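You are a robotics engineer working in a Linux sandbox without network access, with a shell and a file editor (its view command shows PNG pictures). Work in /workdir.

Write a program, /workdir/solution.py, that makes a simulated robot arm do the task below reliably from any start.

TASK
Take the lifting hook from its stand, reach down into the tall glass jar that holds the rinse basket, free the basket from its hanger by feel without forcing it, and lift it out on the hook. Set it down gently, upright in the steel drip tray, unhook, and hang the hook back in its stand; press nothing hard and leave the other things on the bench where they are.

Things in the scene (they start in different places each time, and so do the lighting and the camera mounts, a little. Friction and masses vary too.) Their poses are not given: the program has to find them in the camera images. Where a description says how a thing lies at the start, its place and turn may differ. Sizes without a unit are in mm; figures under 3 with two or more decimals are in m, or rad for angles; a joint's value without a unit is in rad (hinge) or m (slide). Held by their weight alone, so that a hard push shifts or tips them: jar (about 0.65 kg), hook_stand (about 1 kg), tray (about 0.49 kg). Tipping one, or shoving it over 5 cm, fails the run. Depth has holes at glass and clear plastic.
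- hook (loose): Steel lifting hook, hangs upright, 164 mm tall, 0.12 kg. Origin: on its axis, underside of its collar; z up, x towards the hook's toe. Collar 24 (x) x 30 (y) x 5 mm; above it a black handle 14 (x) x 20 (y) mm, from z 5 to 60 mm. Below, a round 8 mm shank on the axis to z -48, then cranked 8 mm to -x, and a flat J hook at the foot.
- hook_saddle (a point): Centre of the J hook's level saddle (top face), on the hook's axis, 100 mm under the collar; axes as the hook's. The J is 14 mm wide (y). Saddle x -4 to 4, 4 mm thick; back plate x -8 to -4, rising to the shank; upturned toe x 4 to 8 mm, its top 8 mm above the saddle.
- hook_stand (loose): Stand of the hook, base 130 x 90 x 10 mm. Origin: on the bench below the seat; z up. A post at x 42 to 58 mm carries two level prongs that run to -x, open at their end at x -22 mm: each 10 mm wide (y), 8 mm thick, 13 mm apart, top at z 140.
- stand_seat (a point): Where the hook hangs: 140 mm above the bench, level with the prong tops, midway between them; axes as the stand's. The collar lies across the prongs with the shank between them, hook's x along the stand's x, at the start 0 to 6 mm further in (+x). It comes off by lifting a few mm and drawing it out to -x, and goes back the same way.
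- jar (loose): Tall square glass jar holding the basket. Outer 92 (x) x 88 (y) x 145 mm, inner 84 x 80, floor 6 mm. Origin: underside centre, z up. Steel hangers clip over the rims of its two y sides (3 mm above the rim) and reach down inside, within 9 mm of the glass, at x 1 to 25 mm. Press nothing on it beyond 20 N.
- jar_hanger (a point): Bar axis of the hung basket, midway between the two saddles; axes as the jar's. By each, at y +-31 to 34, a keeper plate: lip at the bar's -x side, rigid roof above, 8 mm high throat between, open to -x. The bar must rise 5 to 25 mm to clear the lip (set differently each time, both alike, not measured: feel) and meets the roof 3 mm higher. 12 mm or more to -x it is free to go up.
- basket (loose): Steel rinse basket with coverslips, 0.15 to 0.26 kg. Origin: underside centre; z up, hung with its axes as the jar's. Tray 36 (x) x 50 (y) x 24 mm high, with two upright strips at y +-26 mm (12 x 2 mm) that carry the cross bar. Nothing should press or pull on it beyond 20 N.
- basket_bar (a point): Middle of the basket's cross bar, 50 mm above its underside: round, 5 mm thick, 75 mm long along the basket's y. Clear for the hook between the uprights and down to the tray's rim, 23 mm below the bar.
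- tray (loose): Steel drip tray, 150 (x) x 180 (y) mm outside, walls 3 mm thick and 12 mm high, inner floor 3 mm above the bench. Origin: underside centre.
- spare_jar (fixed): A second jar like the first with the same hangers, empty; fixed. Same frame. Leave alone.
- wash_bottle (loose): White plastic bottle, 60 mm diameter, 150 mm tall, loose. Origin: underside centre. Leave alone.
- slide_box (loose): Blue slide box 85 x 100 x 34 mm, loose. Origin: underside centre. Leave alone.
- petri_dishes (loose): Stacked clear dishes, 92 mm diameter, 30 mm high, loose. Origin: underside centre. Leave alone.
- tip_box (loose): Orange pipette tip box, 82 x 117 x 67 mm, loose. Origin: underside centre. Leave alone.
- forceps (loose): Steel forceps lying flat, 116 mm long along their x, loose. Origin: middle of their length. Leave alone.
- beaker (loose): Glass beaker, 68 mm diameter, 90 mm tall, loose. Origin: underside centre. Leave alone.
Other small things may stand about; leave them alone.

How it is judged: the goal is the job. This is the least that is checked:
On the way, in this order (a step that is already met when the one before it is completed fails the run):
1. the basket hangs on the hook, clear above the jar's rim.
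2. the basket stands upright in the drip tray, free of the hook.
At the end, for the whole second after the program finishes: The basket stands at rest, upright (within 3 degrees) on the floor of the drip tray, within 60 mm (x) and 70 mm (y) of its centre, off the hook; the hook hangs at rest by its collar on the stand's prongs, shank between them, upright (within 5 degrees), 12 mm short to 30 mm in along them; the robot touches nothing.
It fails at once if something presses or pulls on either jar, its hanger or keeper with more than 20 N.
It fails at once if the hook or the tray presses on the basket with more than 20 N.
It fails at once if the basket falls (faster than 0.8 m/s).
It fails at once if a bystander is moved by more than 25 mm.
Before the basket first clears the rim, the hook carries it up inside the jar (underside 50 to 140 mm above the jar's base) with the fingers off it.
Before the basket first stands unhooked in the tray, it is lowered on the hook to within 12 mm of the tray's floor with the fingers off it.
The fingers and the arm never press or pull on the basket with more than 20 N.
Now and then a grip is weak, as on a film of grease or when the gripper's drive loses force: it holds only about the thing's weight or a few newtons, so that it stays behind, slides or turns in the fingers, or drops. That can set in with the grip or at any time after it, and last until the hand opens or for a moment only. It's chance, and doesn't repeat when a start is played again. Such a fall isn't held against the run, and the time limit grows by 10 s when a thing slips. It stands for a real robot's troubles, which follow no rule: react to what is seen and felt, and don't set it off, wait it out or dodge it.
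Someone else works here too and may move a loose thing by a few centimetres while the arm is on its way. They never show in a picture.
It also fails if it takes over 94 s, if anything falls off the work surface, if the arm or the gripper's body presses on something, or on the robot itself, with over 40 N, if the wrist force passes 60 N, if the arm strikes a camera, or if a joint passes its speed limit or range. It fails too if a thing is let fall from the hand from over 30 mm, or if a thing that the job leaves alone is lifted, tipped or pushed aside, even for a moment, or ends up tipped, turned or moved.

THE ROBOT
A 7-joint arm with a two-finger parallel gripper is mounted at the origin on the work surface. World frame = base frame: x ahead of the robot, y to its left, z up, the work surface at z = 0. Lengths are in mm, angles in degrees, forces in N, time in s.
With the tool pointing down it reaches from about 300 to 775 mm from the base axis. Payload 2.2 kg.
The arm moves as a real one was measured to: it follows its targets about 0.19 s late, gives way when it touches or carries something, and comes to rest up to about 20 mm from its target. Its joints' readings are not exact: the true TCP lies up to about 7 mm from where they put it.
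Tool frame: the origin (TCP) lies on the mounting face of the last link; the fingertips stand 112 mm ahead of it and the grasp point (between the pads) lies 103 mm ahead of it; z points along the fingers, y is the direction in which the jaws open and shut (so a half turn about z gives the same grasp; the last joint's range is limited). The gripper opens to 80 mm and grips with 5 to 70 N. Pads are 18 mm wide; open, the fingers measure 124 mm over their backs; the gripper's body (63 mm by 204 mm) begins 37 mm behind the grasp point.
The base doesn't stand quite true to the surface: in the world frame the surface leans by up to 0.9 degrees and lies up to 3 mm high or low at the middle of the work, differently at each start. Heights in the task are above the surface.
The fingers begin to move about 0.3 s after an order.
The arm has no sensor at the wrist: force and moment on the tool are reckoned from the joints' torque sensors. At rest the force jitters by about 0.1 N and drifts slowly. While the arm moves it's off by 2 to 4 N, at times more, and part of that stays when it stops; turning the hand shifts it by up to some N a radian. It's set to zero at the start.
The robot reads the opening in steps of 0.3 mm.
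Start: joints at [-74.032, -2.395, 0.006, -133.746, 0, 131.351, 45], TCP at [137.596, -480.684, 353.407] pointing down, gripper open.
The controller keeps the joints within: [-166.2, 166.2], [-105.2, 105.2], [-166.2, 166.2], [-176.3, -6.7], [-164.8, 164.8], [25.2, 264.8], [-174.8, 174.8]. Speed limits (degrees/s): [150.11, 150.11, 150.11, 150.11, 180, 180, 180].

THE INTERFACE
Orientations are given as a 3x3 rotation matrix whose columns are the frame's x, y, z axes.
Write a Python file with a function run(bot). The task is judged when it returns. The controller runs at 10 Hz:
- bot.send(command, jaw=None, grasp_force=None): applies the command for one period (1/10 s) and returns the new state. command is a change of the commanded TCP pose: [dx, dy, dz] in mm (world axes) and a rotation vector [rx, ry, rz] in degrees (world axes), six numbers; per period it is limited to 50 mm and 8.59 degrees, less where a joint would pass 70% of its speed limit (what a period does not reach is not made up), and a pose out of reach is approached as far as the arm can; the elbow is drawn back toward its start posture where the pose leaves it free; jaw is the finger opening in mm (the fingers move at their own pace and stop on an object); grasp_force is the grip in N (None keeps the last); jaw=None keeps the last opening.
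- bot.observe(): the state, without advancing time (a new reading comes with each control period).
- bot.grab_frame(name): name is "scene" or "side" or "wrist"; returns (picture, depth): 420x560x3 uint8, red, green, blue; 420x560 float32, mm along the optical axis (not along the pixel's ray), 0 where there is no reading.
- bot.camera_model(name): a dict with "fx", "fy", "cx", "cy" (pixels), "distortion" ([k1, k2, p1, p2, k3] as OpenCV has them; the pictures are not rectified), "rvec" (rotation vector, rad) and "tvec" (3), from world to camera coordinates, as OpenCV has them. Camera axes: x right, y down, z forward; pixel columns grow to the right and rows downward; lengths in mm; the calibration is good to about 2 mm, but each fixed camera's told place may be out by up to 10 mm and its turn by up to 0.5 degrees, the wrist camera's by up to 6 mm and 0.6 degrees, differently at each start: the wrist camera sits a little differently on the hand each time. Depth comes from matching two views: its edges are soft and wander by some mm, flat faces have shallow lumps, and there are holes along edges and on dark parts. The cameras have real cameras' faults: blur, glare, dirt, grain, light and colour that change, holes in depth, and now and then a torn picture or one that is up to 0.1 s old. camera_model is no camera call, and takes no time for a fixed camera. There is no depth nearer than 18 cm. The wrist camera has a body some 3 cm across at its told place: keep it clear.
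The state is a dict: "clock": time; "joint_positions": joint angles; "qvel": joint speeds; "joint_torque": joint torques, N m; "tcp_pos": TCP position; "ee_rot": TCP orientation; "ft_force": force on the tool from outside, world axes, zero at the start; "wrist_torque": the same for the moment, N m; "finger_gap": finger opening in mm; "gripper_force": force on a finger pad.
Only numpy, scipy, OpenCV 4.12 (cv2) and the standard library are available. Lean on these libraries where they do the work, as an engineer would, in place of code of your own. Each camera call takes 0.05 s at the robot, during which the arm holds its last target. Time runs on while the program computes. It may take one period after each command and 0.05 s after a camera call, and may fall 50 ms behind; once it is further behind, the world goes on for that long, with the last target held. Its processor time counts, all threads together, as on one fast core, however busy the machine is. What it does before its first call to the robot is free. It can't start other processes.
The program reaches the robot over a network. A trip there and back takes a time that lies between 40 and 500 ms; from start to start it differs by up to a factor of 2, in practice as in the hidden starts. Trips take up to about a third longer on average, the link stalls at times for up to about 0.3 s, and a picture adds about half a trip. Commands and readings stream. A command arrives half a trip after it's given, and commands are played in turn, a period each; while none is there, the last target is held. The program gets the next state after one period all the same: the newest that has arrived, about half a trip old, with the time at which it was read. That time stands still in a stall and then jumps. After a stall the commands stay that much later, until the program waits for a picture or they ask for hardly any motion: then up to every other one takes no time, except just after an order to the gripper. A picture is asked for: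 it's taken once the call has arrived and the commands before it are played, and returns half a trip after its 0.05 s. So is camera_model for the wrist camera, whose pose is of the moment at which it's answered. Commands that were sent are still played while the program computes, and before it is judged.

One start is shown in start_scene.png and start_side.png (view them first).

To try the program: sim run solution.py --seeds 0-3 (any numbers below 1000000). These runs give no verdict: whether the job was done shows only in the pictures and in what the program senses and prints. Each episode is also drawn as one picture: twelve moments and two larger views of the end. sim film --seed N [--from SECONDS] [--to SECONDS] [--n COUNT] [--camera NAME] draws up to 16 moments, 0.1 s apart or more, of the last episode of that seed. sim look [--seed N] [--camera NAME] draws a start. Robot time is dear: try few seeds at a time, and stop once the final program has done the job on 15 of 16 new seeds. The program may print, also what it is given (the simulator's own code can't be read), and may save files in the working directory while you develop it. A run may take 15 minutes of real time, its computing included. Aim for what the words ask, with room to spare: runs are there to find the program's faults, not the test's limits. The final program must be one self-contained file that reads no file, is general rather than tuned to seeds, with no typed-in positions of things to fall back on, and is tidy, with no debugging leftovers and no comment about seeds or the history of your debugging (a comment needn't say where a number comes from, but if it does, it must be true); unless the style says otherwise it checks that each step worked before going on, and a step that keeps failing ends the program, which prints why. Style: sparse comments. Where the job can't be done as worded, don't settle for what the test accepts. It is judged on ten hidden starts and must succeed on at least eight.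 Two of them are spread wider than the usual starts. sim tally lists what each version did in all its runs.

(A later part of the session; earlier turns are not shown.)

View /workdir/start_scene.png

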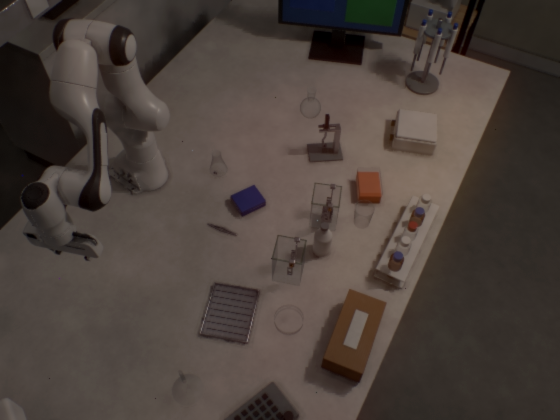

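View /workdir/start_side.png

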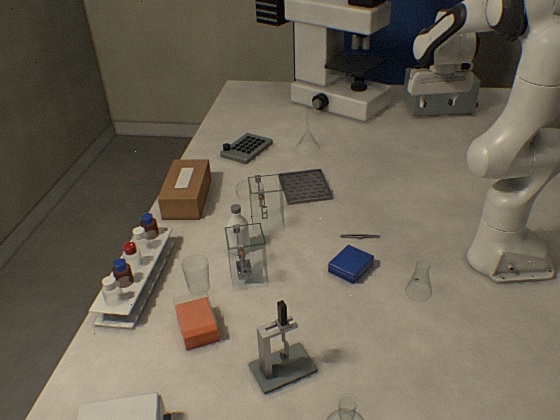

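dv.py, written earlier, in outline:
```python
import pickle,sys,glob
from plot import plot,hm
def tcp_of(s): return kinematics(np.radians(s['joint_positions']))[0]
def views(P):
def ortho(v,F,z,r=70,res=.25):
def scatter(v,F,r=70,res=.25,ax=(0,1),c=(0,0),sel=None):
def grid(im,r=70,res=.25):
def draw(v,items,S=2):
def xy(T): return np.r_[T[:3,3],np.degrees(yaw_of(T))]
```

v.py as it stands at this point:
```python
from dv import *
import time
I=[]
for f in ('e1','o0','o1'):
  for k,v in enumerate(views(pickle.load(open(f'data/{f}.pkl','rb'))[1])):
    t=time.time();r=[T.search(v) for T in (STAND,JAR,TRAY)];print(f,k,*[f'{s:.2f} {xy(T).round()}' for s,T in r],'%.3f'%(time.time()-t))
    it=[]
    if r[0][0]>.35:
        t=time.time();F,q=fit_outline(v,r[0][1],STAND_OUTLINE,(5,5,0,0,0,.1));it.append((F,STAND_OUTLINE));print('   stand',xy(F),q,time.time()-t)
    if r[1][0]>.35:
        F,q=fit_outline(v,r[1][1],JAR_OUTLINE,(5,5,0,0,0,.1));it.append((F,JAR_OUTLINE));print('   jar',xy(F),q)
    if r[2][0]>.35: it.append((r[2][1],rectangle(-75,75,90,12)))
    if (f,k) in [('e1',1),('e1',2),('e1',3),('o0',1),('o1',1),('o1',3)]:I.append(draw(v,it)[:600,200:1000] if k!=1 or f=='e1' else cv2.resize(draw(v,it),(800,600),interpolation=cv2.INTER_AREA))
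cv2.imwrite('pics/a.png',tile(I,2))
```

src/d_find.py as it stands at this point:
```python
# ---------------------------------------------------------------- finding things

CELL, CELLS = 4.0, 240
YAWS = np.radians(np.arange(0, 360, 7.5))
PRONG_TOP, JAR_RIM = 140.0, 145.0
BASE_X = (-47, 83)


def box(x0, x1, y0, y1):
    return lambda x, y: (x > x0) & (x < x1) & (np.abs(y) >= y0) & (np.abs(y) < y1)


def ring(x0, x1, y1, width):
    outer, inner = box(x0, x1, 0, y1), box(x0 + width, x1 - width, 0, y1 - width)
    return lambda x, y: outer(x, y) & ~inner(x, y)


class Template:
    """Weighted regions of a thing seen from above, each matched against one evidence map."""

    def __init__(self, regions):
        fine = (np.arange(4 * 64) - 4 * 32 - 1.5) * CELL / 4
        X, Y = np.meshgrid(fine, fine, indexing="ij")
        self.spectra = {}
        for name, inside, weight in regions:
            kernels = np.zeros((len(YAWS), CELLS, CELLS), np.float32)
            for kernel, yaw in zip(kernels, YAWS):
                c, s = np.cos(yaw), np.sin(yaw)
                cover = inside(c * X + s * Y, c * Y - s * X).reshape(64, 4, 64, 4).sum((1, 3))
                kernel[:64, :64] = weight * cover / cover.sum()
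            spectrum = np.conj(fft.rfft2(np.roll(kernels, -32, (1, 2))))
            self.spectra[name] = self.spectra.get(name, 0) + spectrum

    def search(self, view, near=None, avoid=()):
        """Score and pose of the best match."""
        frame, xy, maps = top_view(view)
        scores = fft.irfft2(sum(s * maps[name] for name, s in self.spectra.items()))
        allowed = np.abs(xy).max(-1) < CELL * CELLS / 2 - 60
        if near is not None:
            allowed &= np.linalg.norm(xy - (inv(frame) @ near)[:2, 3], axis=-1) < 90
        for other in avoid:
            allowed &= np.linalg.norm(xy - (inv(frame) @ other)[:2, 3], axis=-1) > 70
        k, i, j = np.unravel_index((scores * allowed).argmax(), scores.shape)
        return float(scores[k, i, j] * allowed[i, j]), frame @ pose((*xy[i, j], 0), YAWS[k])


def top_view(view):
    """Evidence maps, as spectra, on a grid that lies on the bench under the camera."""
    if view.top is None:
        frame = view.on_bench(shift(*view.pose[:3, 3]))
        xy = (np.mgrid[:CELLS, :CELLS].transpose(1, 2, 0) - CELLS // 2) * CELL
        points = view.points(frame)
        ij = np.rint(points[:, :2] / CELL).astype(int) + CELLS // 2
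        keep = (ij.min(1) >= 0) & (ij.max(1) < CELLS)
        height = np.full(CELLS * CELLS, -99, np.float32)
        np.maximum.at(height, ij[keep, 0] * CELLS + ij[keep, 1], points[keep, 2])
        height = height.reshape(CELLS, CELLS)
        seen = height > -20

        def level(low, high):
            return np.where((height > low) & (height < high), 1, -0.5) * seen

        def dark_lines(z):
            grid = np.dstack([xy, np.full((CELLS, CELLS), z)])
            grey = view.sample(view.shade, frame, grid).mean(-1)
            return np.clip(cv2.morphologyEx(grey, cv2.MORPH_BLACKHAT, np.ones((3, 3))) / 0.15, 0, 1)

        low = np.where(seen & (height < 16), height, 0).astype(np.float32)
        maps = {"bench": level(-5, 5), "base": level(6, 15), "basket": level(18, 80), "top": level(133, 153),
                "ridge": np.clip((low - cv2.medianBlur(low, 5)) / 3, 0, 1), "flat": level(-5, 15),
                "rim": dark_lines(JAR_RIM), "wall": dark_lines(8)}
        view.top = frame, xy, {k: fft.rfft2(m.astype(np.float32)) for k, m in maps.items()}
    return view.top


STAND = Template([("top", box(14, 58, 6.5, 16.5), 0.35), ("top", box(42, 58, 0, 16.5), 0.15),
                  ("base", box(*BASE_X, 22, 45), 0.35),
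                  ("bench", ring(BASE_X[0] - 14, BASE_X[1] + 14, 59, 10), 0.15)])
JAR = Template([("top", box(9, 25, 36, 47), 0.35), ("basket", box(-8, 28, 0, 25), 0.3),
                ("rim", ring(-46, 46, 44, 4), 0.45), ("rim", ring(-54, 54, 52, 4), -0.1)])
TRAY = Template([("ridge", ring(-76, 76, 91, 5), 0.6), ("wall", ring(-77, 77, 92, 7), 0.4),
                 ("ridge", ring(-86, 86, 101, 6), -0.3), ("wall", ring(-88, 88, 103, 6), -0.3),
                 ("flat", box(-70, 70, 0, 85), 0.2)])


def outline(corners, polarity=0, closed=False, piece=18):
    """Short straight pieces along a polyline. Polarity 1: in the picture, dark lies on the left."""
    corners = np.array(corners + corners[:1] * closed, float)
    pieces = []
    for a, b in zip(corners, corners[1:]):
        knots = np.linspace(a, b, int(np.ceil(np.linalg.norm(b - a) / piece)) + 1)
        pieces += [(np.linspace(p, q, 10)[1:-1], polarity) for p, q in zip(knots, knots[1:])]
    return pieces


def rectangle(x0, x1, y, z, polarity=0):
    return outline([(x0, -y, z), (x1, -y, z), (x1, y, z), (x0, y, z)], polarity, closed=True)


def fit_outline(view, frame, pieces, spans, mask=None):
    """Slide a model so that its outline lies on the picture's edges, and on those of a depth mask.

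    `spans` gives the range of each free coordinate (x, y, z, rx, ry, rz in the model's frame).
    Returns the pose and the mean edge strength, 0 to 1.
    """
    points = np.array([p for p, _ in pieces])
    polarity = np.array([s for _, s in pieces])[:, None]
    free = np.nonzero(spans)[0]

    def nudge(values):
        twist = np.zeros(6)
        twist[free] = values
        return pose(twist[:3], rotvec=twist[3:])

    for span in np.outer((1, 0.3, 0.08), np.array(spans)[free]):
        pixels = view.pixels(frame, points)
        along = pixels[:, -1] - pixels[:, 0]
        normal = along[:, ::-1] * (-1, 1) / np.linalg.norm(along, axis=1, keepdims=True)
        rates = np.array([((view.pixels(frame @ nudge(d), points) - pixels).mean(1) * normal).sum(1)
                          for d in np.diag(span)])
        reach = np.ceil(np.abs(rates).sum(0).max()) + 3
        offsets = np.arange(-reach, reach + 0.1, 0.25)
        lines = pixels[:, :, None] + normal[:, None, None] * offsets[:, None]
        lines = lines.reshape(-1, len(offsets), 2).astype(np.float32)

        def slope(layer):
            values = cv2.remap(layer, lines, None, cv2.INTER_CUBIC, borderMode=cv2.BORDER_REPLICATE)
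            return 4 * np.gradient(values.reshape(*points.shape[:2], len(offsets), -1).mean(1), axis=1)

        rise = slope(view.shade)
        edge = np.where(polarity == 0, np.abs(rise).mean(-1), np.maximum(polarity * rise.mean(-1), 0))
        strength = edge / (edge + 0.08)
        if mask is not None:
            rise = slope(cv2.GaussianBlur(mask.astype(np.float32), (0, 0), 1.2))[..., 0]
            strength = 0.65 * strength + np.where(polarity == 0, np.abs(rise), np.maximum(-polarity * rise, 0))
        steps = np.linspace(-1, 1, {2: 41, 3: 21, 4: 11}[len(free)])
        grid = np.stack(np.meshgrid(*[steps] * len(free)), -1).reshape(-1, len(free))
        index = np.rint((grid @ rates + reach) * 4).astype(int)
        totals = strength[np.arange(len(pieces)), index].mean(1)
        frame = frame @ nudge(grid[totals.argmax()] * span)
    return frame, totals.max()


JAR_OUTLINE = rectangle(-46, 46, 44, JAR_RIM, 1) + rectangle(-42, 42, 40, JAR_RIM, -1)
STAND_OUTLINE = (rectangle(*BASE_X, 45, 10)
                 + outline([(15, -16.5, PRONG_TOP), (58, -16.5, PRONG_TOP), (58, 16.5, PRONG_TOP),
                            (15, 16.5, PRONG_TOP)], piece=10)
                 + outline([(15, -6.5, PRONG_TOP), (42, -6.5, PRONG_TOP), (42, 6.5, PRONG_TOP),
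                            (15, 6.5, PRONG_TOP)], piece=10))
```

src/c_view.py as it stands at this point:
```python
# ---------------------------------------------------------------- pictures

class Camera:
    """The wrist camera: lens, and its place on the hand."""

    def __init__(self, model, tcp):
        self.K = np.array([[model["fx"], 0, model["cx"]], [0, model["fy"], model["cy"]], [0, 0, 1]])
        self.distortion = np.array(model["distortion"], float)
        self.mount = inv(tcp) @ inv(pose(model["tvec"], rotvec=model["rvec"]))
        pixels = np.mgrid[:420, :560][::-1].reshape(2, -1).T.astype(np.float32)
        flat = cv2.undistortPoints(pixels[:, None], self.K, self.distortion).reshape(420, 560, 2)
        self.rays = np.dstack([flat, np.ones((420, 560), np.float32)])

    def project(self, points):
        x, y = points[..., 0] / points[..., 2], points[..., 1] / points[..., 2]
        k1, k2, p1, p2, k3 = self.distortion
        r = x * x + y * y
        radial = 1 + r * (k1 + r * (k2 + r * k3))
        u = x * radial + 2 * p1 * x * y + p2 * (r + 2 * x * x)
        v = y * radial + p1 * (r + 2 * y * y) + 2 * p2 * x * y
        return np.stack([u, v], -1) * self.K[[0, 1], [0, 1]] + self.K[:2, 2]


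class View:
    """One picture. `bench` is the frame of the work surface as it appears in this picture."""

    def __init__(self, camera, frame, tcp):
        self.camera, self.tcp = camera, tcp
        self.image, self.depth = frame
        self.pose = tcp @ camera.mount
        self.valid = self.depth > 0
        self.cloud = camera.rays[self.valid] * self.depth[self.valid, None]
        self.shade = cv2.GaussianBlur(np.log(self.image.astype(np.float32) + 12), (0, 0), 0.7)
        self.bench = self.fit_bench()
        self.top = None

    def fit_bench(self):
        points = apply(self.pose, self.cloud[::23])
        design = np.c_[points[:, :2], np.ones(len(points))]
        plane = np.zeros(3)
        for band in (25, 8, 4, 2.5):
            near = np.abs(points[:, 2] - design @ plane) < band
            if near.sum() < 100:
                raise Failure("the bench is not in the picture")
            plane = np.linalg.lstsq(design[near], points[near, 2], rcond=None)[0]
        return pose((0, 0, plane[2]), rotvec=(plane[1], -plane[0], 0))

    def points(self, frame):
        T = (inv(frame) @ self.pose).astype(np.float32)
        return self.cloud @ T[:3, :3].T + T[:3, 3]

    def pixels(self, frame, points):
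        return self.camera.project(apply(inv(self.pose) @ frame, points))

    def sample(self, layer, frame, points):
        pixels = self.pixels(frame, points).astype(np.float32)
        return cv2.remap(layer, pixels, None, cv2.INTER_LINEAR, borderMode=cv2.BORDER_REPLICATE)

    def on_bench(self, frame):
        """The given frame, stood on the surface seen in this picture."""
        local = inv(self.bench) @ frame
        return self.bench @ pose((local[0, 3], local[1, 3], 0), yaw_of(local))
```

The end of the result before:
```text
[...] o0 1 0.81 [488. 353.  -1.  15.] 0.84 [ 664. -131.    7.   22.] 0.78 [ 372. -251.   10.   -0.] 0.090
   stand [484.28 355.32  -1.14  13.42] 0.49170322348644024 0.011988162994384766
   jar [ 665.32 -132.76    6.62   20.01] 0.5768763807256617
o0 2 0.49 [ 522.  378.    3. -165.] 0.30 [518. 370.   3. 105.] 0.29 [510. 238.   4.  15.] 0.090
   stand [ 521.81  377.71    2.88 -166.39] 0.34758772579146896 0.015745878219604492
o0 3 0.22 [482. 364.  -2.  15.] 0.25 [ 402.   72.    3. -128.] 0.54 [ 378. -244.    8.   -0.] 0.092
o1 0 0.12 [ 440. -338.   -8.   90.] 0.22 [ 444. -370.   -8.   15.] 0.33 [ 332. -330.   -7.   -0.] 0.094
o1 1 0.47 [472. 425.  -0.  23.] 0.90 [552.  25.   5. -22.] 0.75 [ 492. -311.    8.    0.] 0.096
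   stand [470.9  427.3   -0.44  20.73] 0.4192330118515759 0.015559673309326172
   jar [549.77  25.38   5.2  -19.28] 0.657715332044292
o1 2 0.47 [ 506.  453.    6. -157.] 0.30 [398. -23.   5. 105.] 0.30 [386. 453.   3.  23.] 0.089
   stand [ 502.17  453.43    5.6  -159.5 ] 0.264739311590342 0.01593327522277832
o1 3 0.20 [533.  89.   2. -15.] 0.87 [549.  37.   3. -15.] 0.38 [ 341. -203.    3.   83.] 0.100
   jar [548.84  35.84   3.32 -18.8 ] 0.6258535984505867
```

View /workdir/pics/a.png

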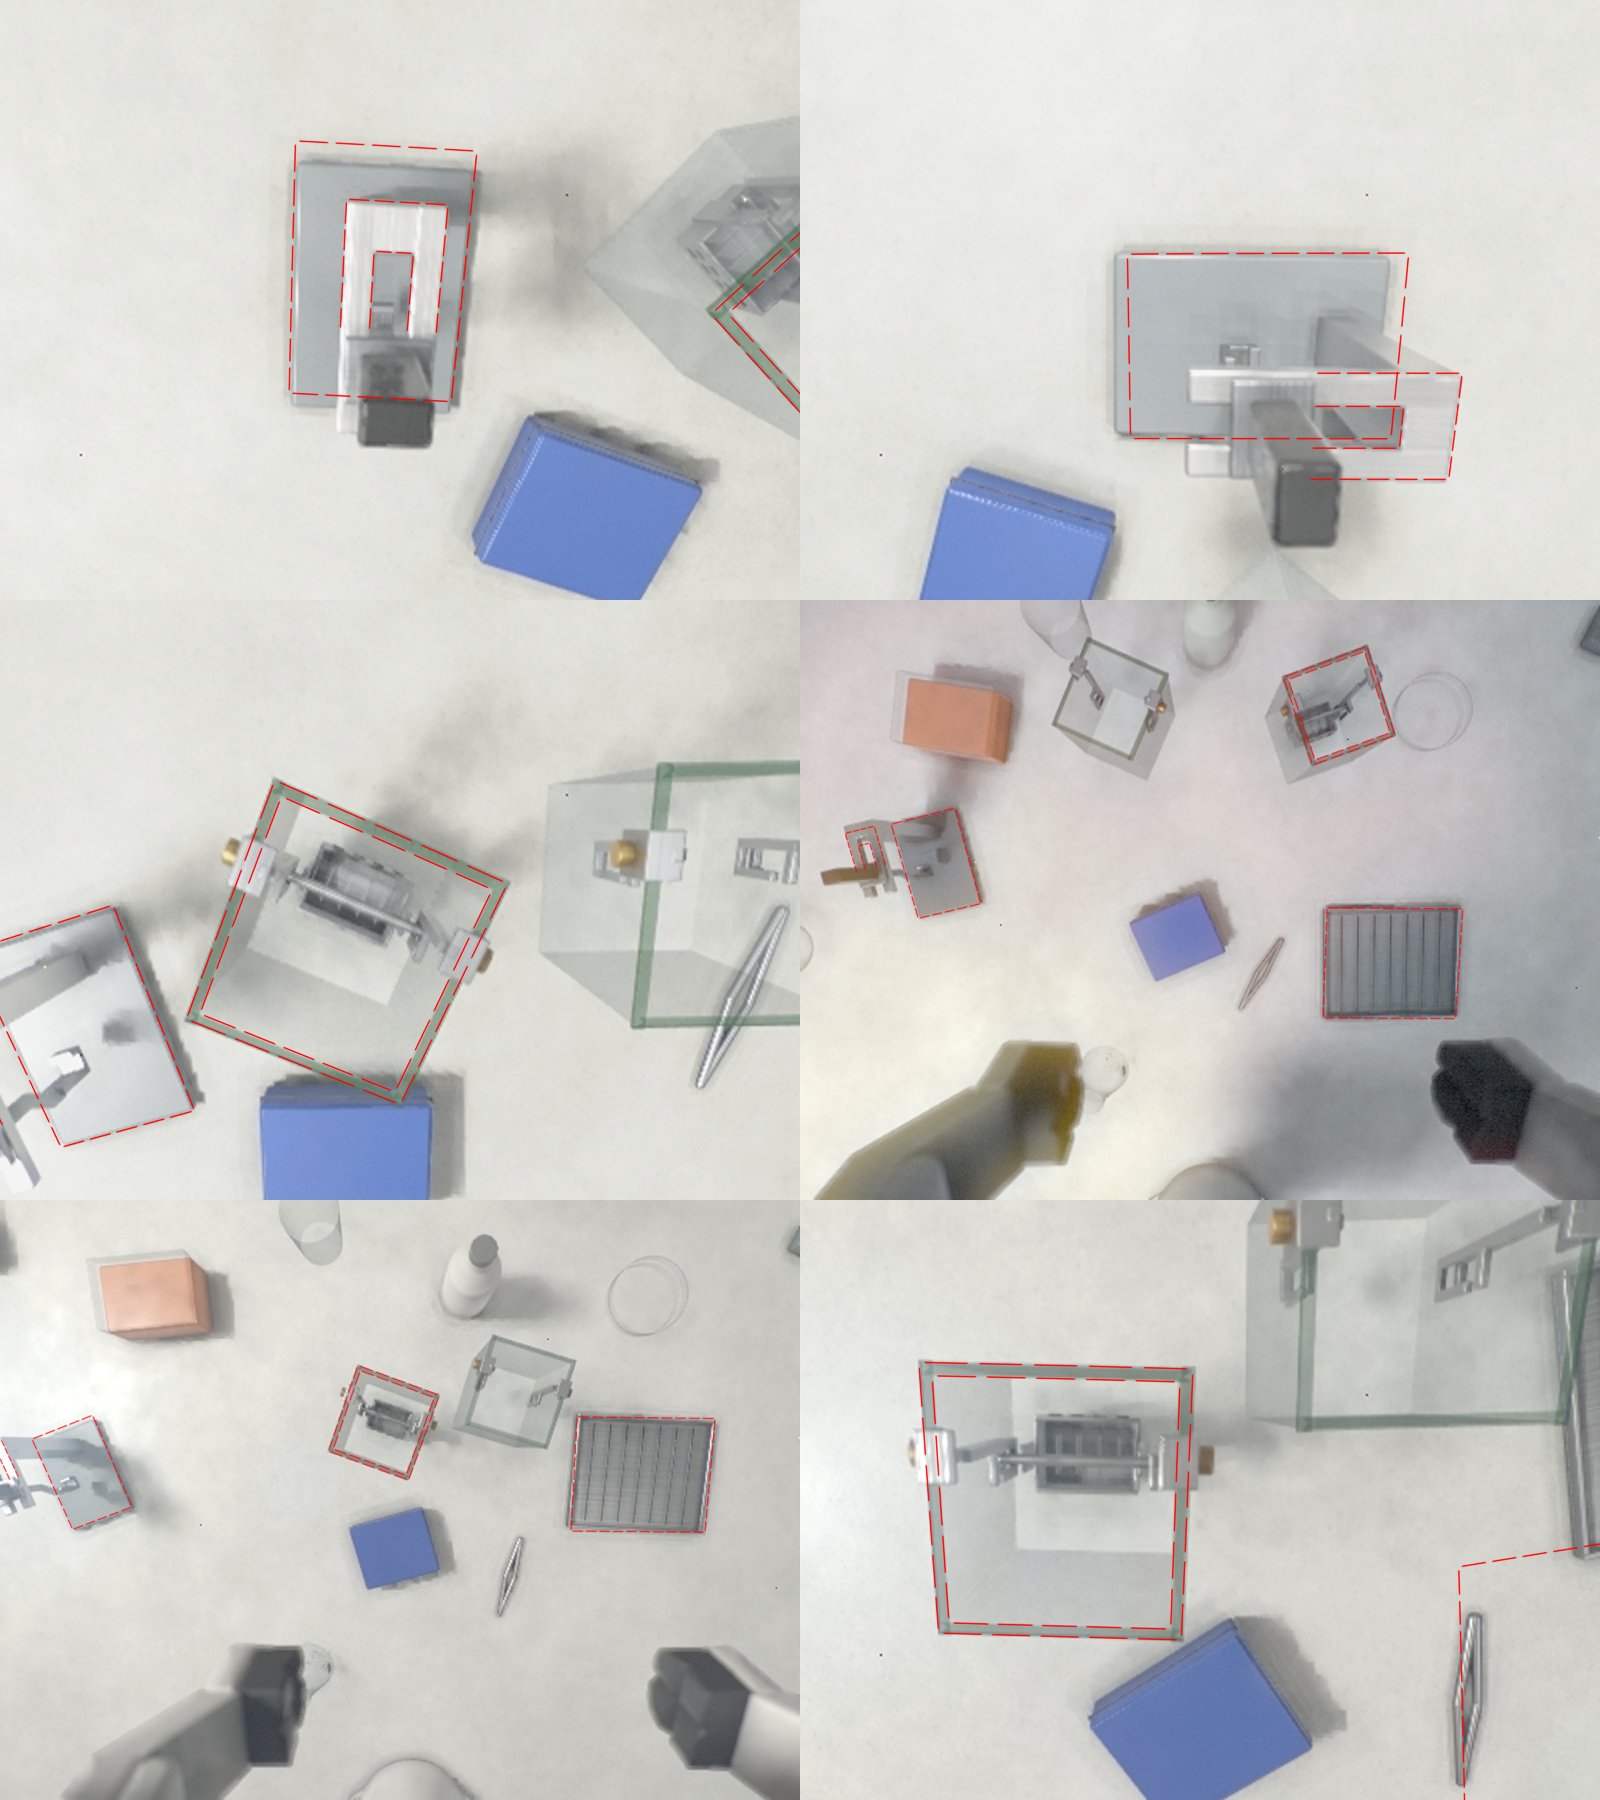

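```bash
cd /workdir; sed -i 's/BASE_X = (-47, 83)/BASE_X = (-55, 75)/' src/d_find.py; cat > probe.py <<'E'
import numpy as np,pickle
def run(bot):
    P=[];L=[]
    for g in (80,20):
        for i in range(1 if g==80 else 16): s=bot.send([0]*6,jaw=g);L.append(round(s['finger_gap'],1))
        P.append((bot.grab_frame('wrist'),bot.camera_model('wrist'),bot.observe()))
    print(L)
    k=0
    while 1:
        try: f=open(f'/workdir/data/f{k}.pkl','xb');break
        except FileExistsError:k+=1
    pickle.dump((L,P),f);f.close();print(k)
E
sim run probe.py --seeds 3-8 | grep -v -e drawn -e peaks
cat > v.py <<'E'
from dv import *
rows=[]
for k in range(6):
  V=views(pickle.load(open(f'data/f{k}.pkl','rb'))[1]);r=[]
  for v,g,(a,b) in zip(V,(40.25,10.2),((120,560),(220,470))):
    it=[(v.tcp,outline([(9,s*g,94),(9,s*g,112),(-9,s*g,112),(-9,s*g,94)],closed=True)) for s in (-1,1)]
    r.append(draw(v,it,3)[280*3:,a*3:b*3])
  rows.append(np.hstack(r));print(xy(v.on_bench(v.tcp)))
cv2.imwrite('pics/a.png',np.vstack(rows[:3]));cv2.imwrite('pics/c.png',np.vstack(rows[3:]))
E
python3 v.py
```

View /workdir/pics/a.png

View /workdir/pics/c.png

```text
seed 3: ran (3.52 s)
  printed:
    [80.5, 80.0, 80.0, 80.0, 79.3, 70.7, 60.9, 51.0, 40.9, 31.1, 22.5, 20.2, 19.9, 19.9, 19.9, 19.9, 19.9]
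    0
seed 4: ran (3.48 s)
  printed:
    [80.5, 80.3, 80.0, 80.0, 79.3, 71.5, 62.7, 51.8, 42.0, 31.9, 23.6, 20.2, 19.9, 19.9, 19.9, 19.9, 19.9]
    1
seed 5: ran (3.53 s)
  printed:
    [80.5, 80.0, 80.0, 80.0, 78.0, 69.2, 58.5, 49.5, 38.6, 29.3, 21.2, 20.2, 19.9, 19.9, 19.9, 19.9, 19.9]
    2
seed 6: ran (3.49 s)
  printed:
    [80.5, 80.0, 80.0, 80.0, 78.5, 69.9, 60.1, 58.5, 58.5, 30.3, 21.8, 20.2, 19.9, 19.9, 19.9, 19.9, 19.9]
    3
seed 7: ran (3.42 s)
  printed:
    [80.5, 80.3, 80.0, 80.0, 78.5, 69.9, 60.1, 50.2, 40.1, 30.3, 21.8, 21.5, 19.9, 19.9, 19.9, 19.9, 19.9]
    4
seed 8: ran (3.51 s)
  printed:
    [80.5, 80.0, 80.0, 80.0, 79.3, 71.5, 62.7, 52.6, 43.5, 31.9, 22.5, 20.2, 19.9, 19.9, 19.9, 19.9, 19.9]
    5
6 run
[ 140.16 -483.47   -5.4   -74.03]
[ 131.17 -485.59    5.27  -74.01]
[ 133.12 -481.94   -7.04  -74.02]
[ 130.9  -483.95   11.48  -74.02]
[ 135.16 -480.05   -2.66  -74.02]
[ 130.25 -485.49    6.19  -74.01]
```

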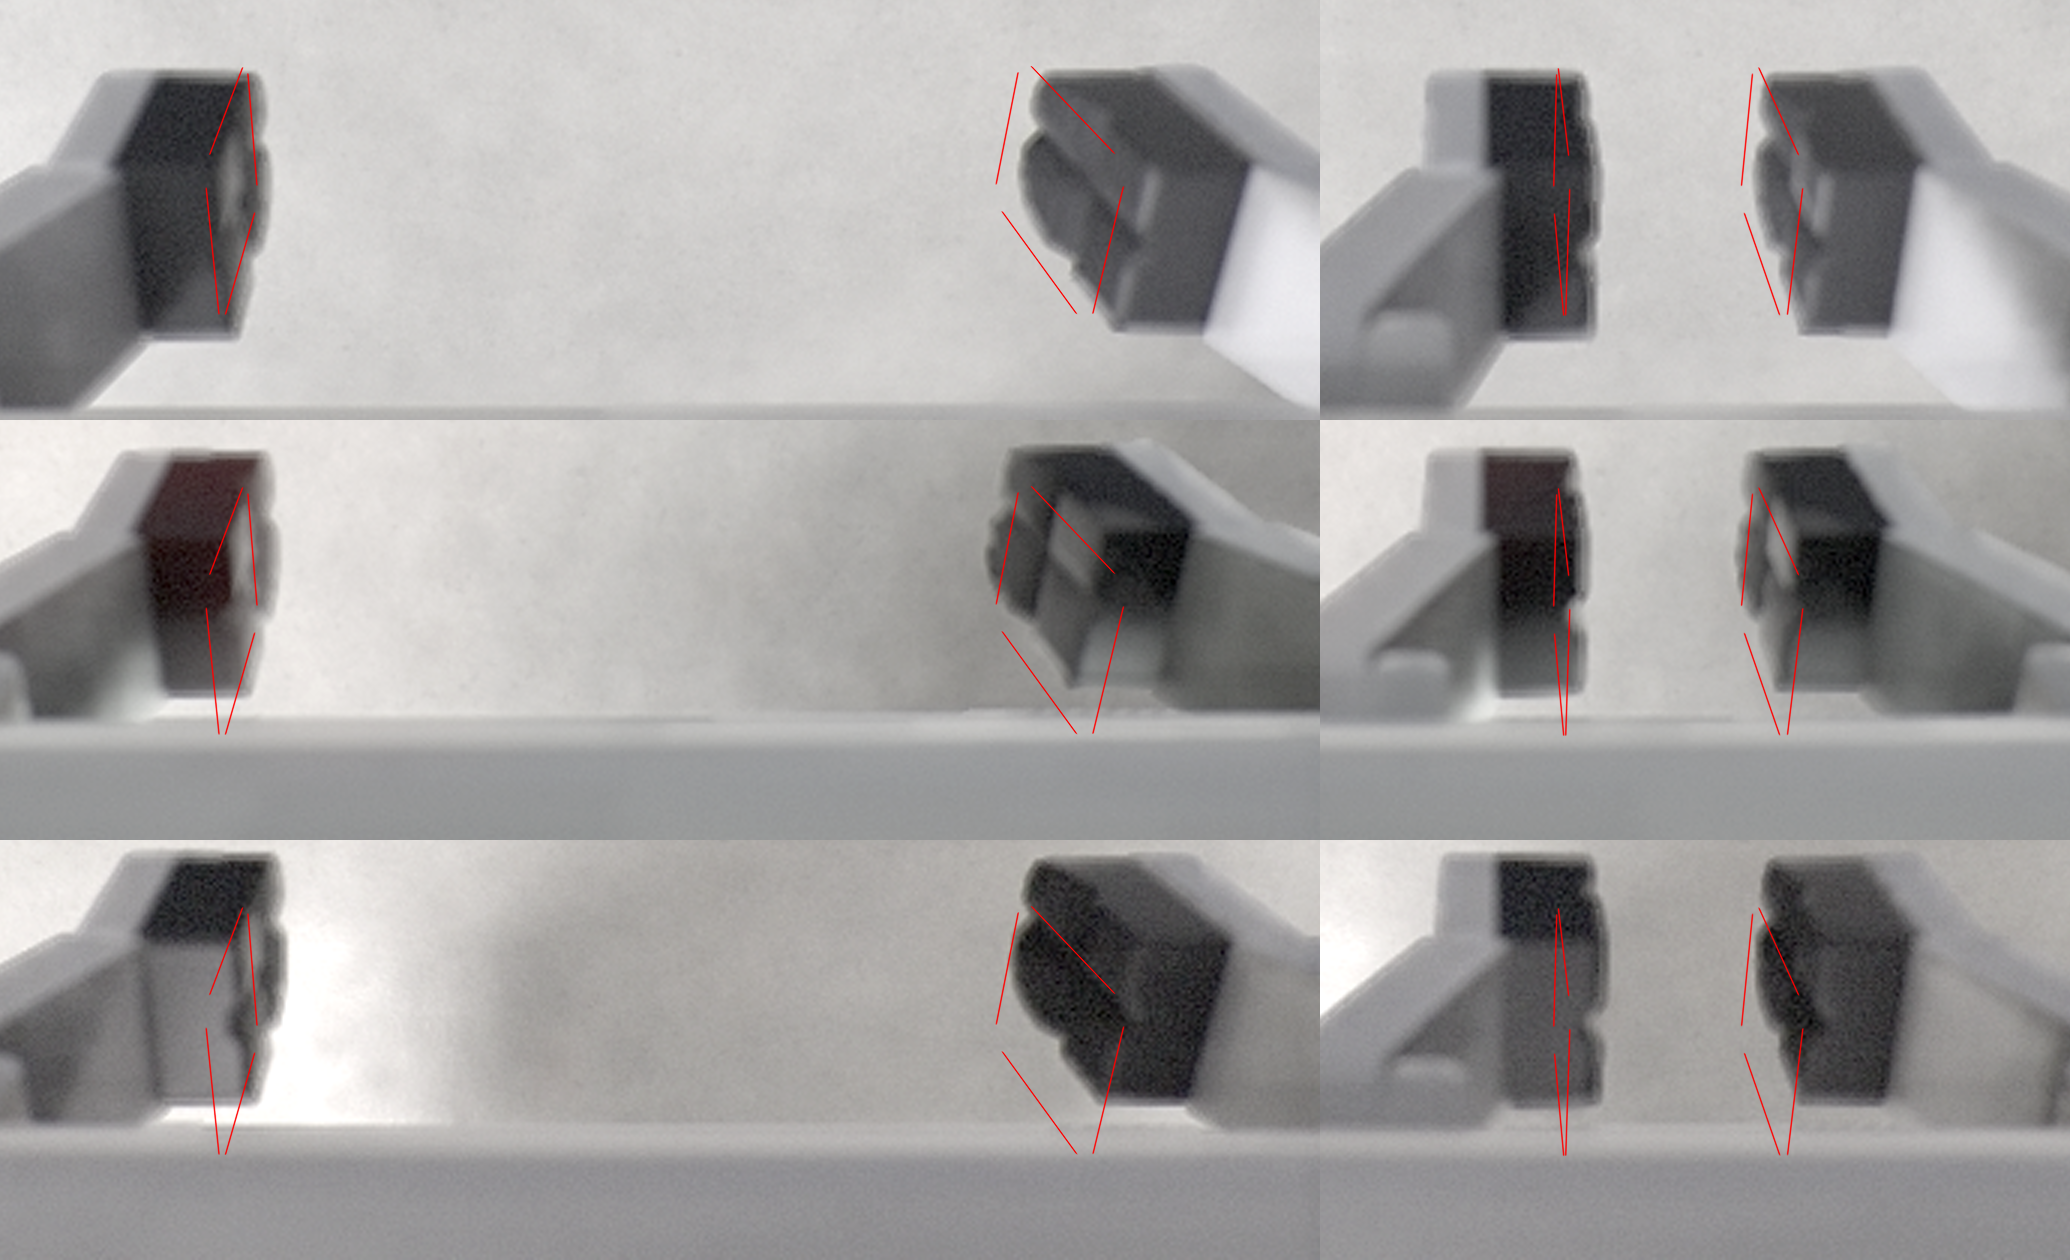

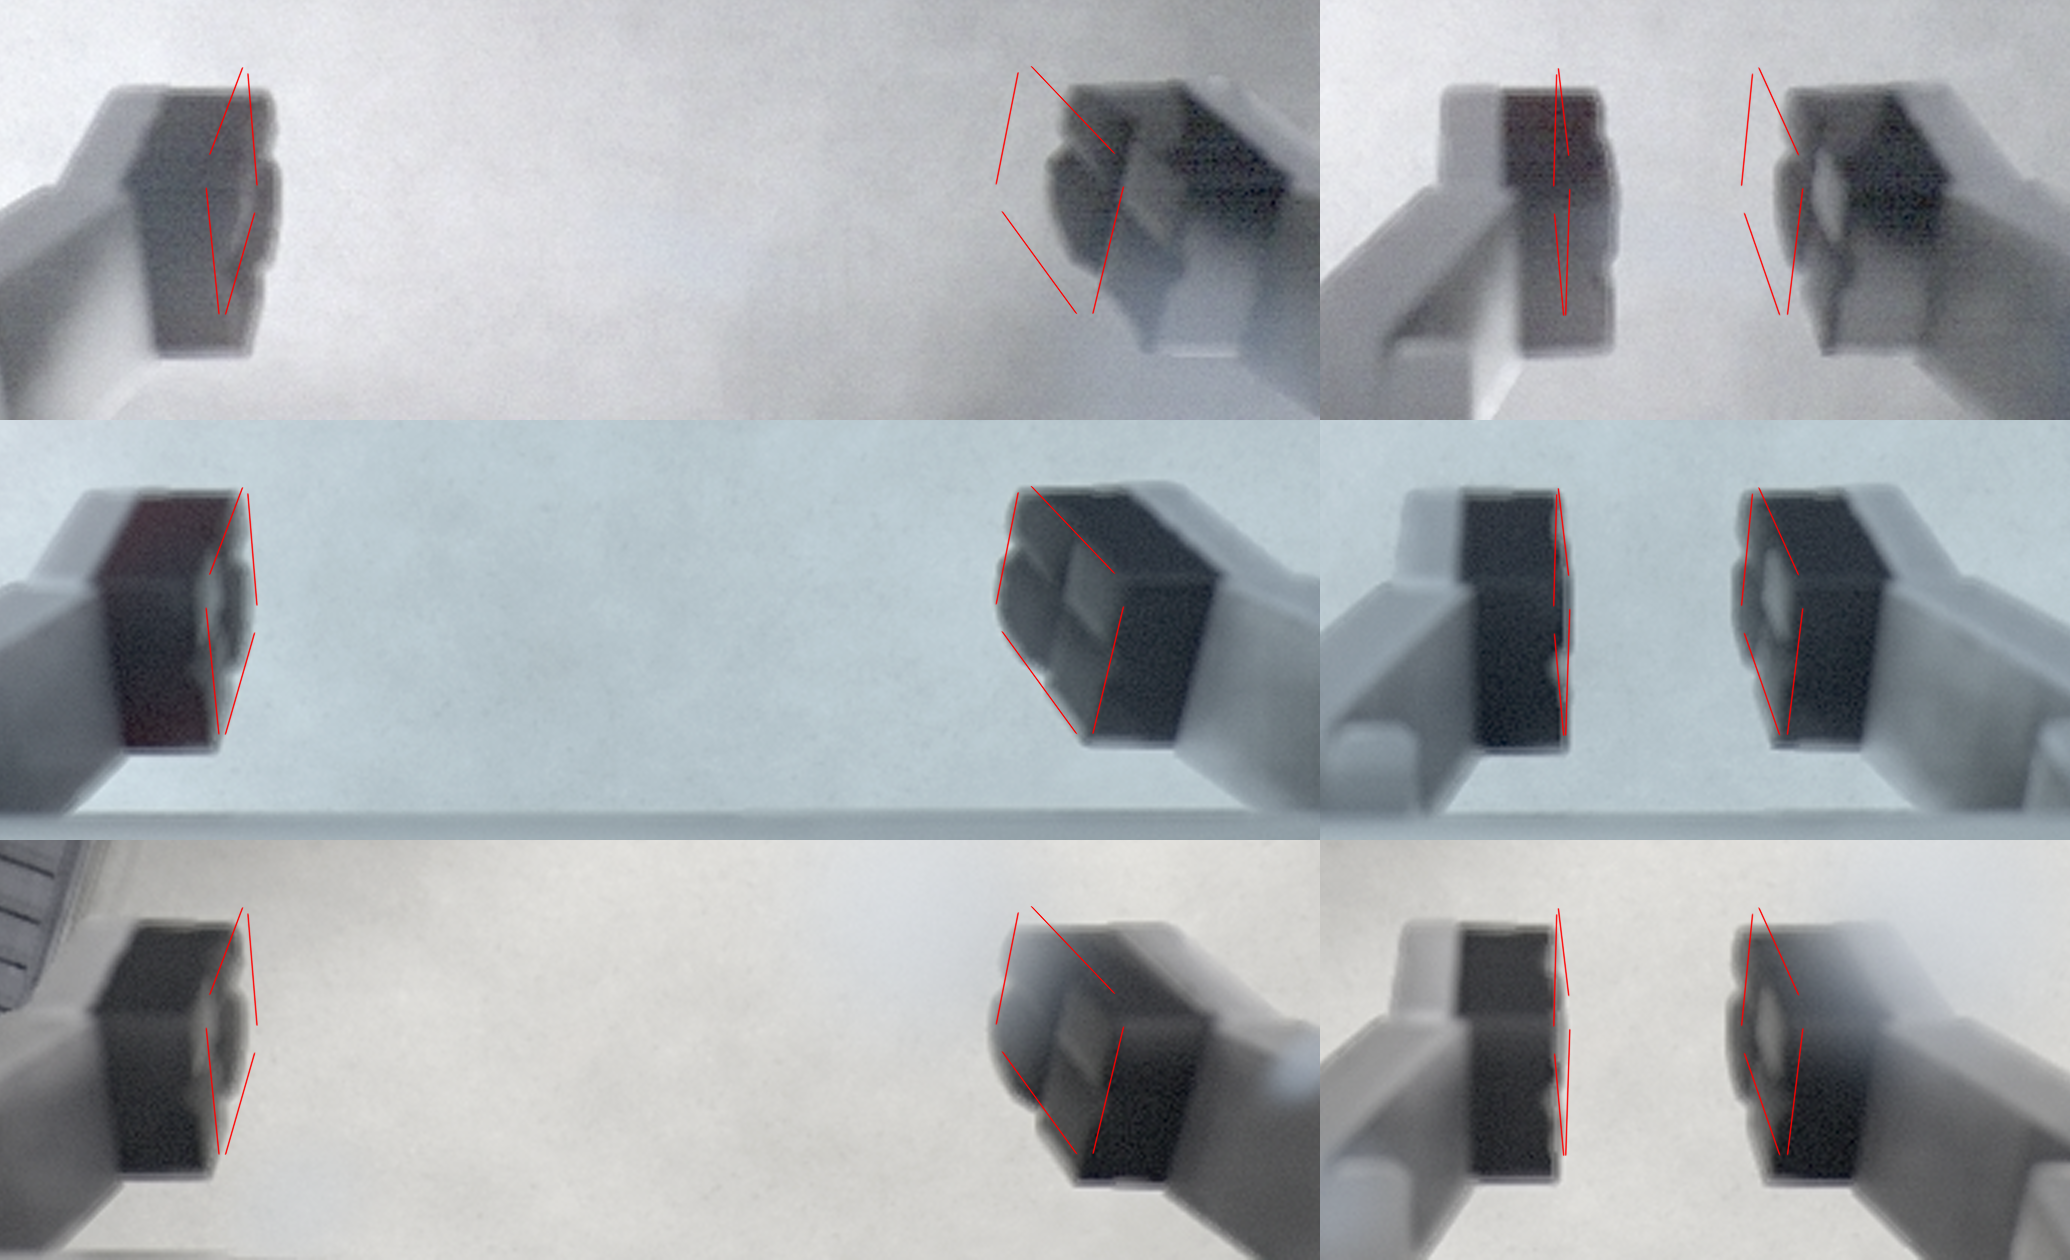

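```bash
cd /workdir; python3 - <<'E'
s=open('src/c_view.py').read()
s=s.replace("self.shade = cv2.GaussianBlur(np.log(self.image.astype(np.float32) + 12), (0, 0), 0.7)","brightness = np.sqrt(self.image / np.float32(np.median(self.image[::8, ::8]) + 1))\n        self.shade = cv2.GaussianBlur(2 * brightness, (0, 0), 0.7)")
open('src/c_view.py','w').write(s)
E
cat >> src/d_find.py <<'E'
def finger_outline(gap):
    g = gap / 2
    strokes = [[(8.8, g + 10, 112), (8.8, g + 2, 112)], [(7.5, g + 0.6, 112), (3, g + 0.6, 112)],
               [(-1, g, 111), (-6, g, 110)], [(-8.8, g + 0.8, 99), (-8.8, g + 0.8, 95)],
               [(-8.8, g + 2, 94), (-8.8, g + 8, 94)]]
    strokes += [[(x, -y, z) for x, y, z in stroke[::-1]] for stroke in strokes]
    return [piece for stroke in strokes for piece in outline(stroke, 1)]


def camera_correction(view, gap):
    """Shift of the camera on the hand that puts the open fingers where they are seen."""
    pieces = finger_outline(gap)
    hand, _ = fit_outline(view, view.tcp, pieces, (8, 8, 7, 0, 0, 0))
    hand, quality = fit_outline(view, hand, pieces, (1.5, 1.5, 2.5, 0, 0, 0))
    return (inv(hand) @ view.tcp)[:3, 3], quality


E
cat > v.py <<'E'
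from dv import *
rows=[]
for f in ['f0','f1','f2','f3','f4','f5','e1','o0','o1']:
  P=pickle.load(open(f'data/{f}.pkl','rb'))[1];V=views(P)
  for k,(v,p) in enumerate(zip(V,P)):
    c,q=camera_correction(v,p[2]['finger_gap']);print(f,c,round(q,2))
    if k==0: rows.append(draw(v,[(v.tcp@shift(*-c),finger_outline(p[2]['finger_gap']))],2)[280*2:,240:])
    if (f,k) in [('e1',3),('e1',4),('o1',3),('e1',0),('o1',1)]:
        F=JAR.search(v)[1];F,q=fit_outline(v,F,JAR_OUTLINE,(5,5,0,0,0,.1));G,q2=fit_outline(v,F,JAR_OUTLINE,(2,2,5,0,0,.02));P_=v.points(F)
        b=P_[(abs(P_[:,0]-10)<8)&(abs(P_[:,1])<20)&(abs(P_[:,2]-72)<10)];h=P_[(abs(P_[:,0]-16)<5)&(abs(abs(P_[:,1])-42)<4)&(abs(P_[:,2]-148)<10)]
        print('    jar',q,q2,xy(inv(F)@G),'bar',len(b),np.percentile(b[:,0],[5,50,95]),np.percentile(b[:,2],[50,75,90]),'hanger',np.median(h[:,2]))
cv2.imwrite('pics/a.png',tile(rows,2))
E
python3 v.py
```

View /workdir/pics/a.png

```text
f0 [ 1.62 -2.19 -0.54] 0.65
f0 [ 7.74 -3.79 -7.42] 0.66
f1 [ 0.52 -1.87 -6.83] 0.58
f1 [ 2.   -2.67 -9.53] 0.64
f2 [-2.32 -3.07 -5.11] 0.72
f2 [  1.96  -4.55 -11.52] 0.58
f3 [ 1.47 -3.72  2.38] 0.55
f3 [ 8.82 -6.53 -6.61] 0.62
f4 [ 2.06 -0.07 -1.64] 0.66
f4 [ 7.96 -1.13 -8.39] 0.69
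f5 [ 3.53  0.74 -1.39] 0.6
f5 [ 7.24  0.14 -6.21] 0.71
e1 [ 4.63 -4.18 -0.02] 0.55
    jar 0.5308204658279065 0.596372904576584 [ 0.94 -0.7   5.52 -0.02] bar 73 [ 7.76  9.9  11.2 ] [72.77 73.63 74.35] hanger 147.86902
e1 [ 4.98 -4.07 -0.21] 0.6
e1 [ 4.81 -3.67 -1.12] 0.51
e1 [ 5.06 -4.04 -0.35] 0.58
    jar 0.45203847531811986 0.5727716922990288 [ 0.59 -0.12  3.86  0.11] bar 178 [ 8.34 10.29 11.66] [73.49 74.33 74.86] hanger 147.80249
e1 [ 5.01 -4.06 -0.41] 0.57
    jar 0.4735579037234912 0.63364978551248 [-0.98  0.42  3.36  0.12] bar 193 [ 7.3   9.04 12.12] [73.01 73.89 74.4 ] hanger 147.95238
e1 [ 4.92 -4.08 -0.38] 0.54
o0 [ 4.43  2.46 -2.17] 0.63
o0 [ 4.42  2.43 -2.19] 0.68
o0 [ 4.36  2.4  -2.14] 0.64
o0 [ 4.44  2.34 -1.83] 0.57
o1 [ 5.81 -2.48 -2.89] 0.56
o1 [ 6.86 -2.19 -3.53] 0.63
    jar 0.646262624178882 0.6494451024020826 [0.16 0.28 2.2  0.03] bar 47 [ 8.52 10.12 12.2 ] [69.74 71.41 72.66] hanger 146.96576
o1 [ 6.49 -2.3  -3.11] 0.6
o1 [ 6.72 -2.18 -3.33] 0.63
    jar 0.6220081420116117 0.632683075923893 [ 0.31 -0.46  1.54 -0.  ] bar 192 [ 7.81 10.15 11.82] [73.07 73.65 74.16] hanger 147.14592
```

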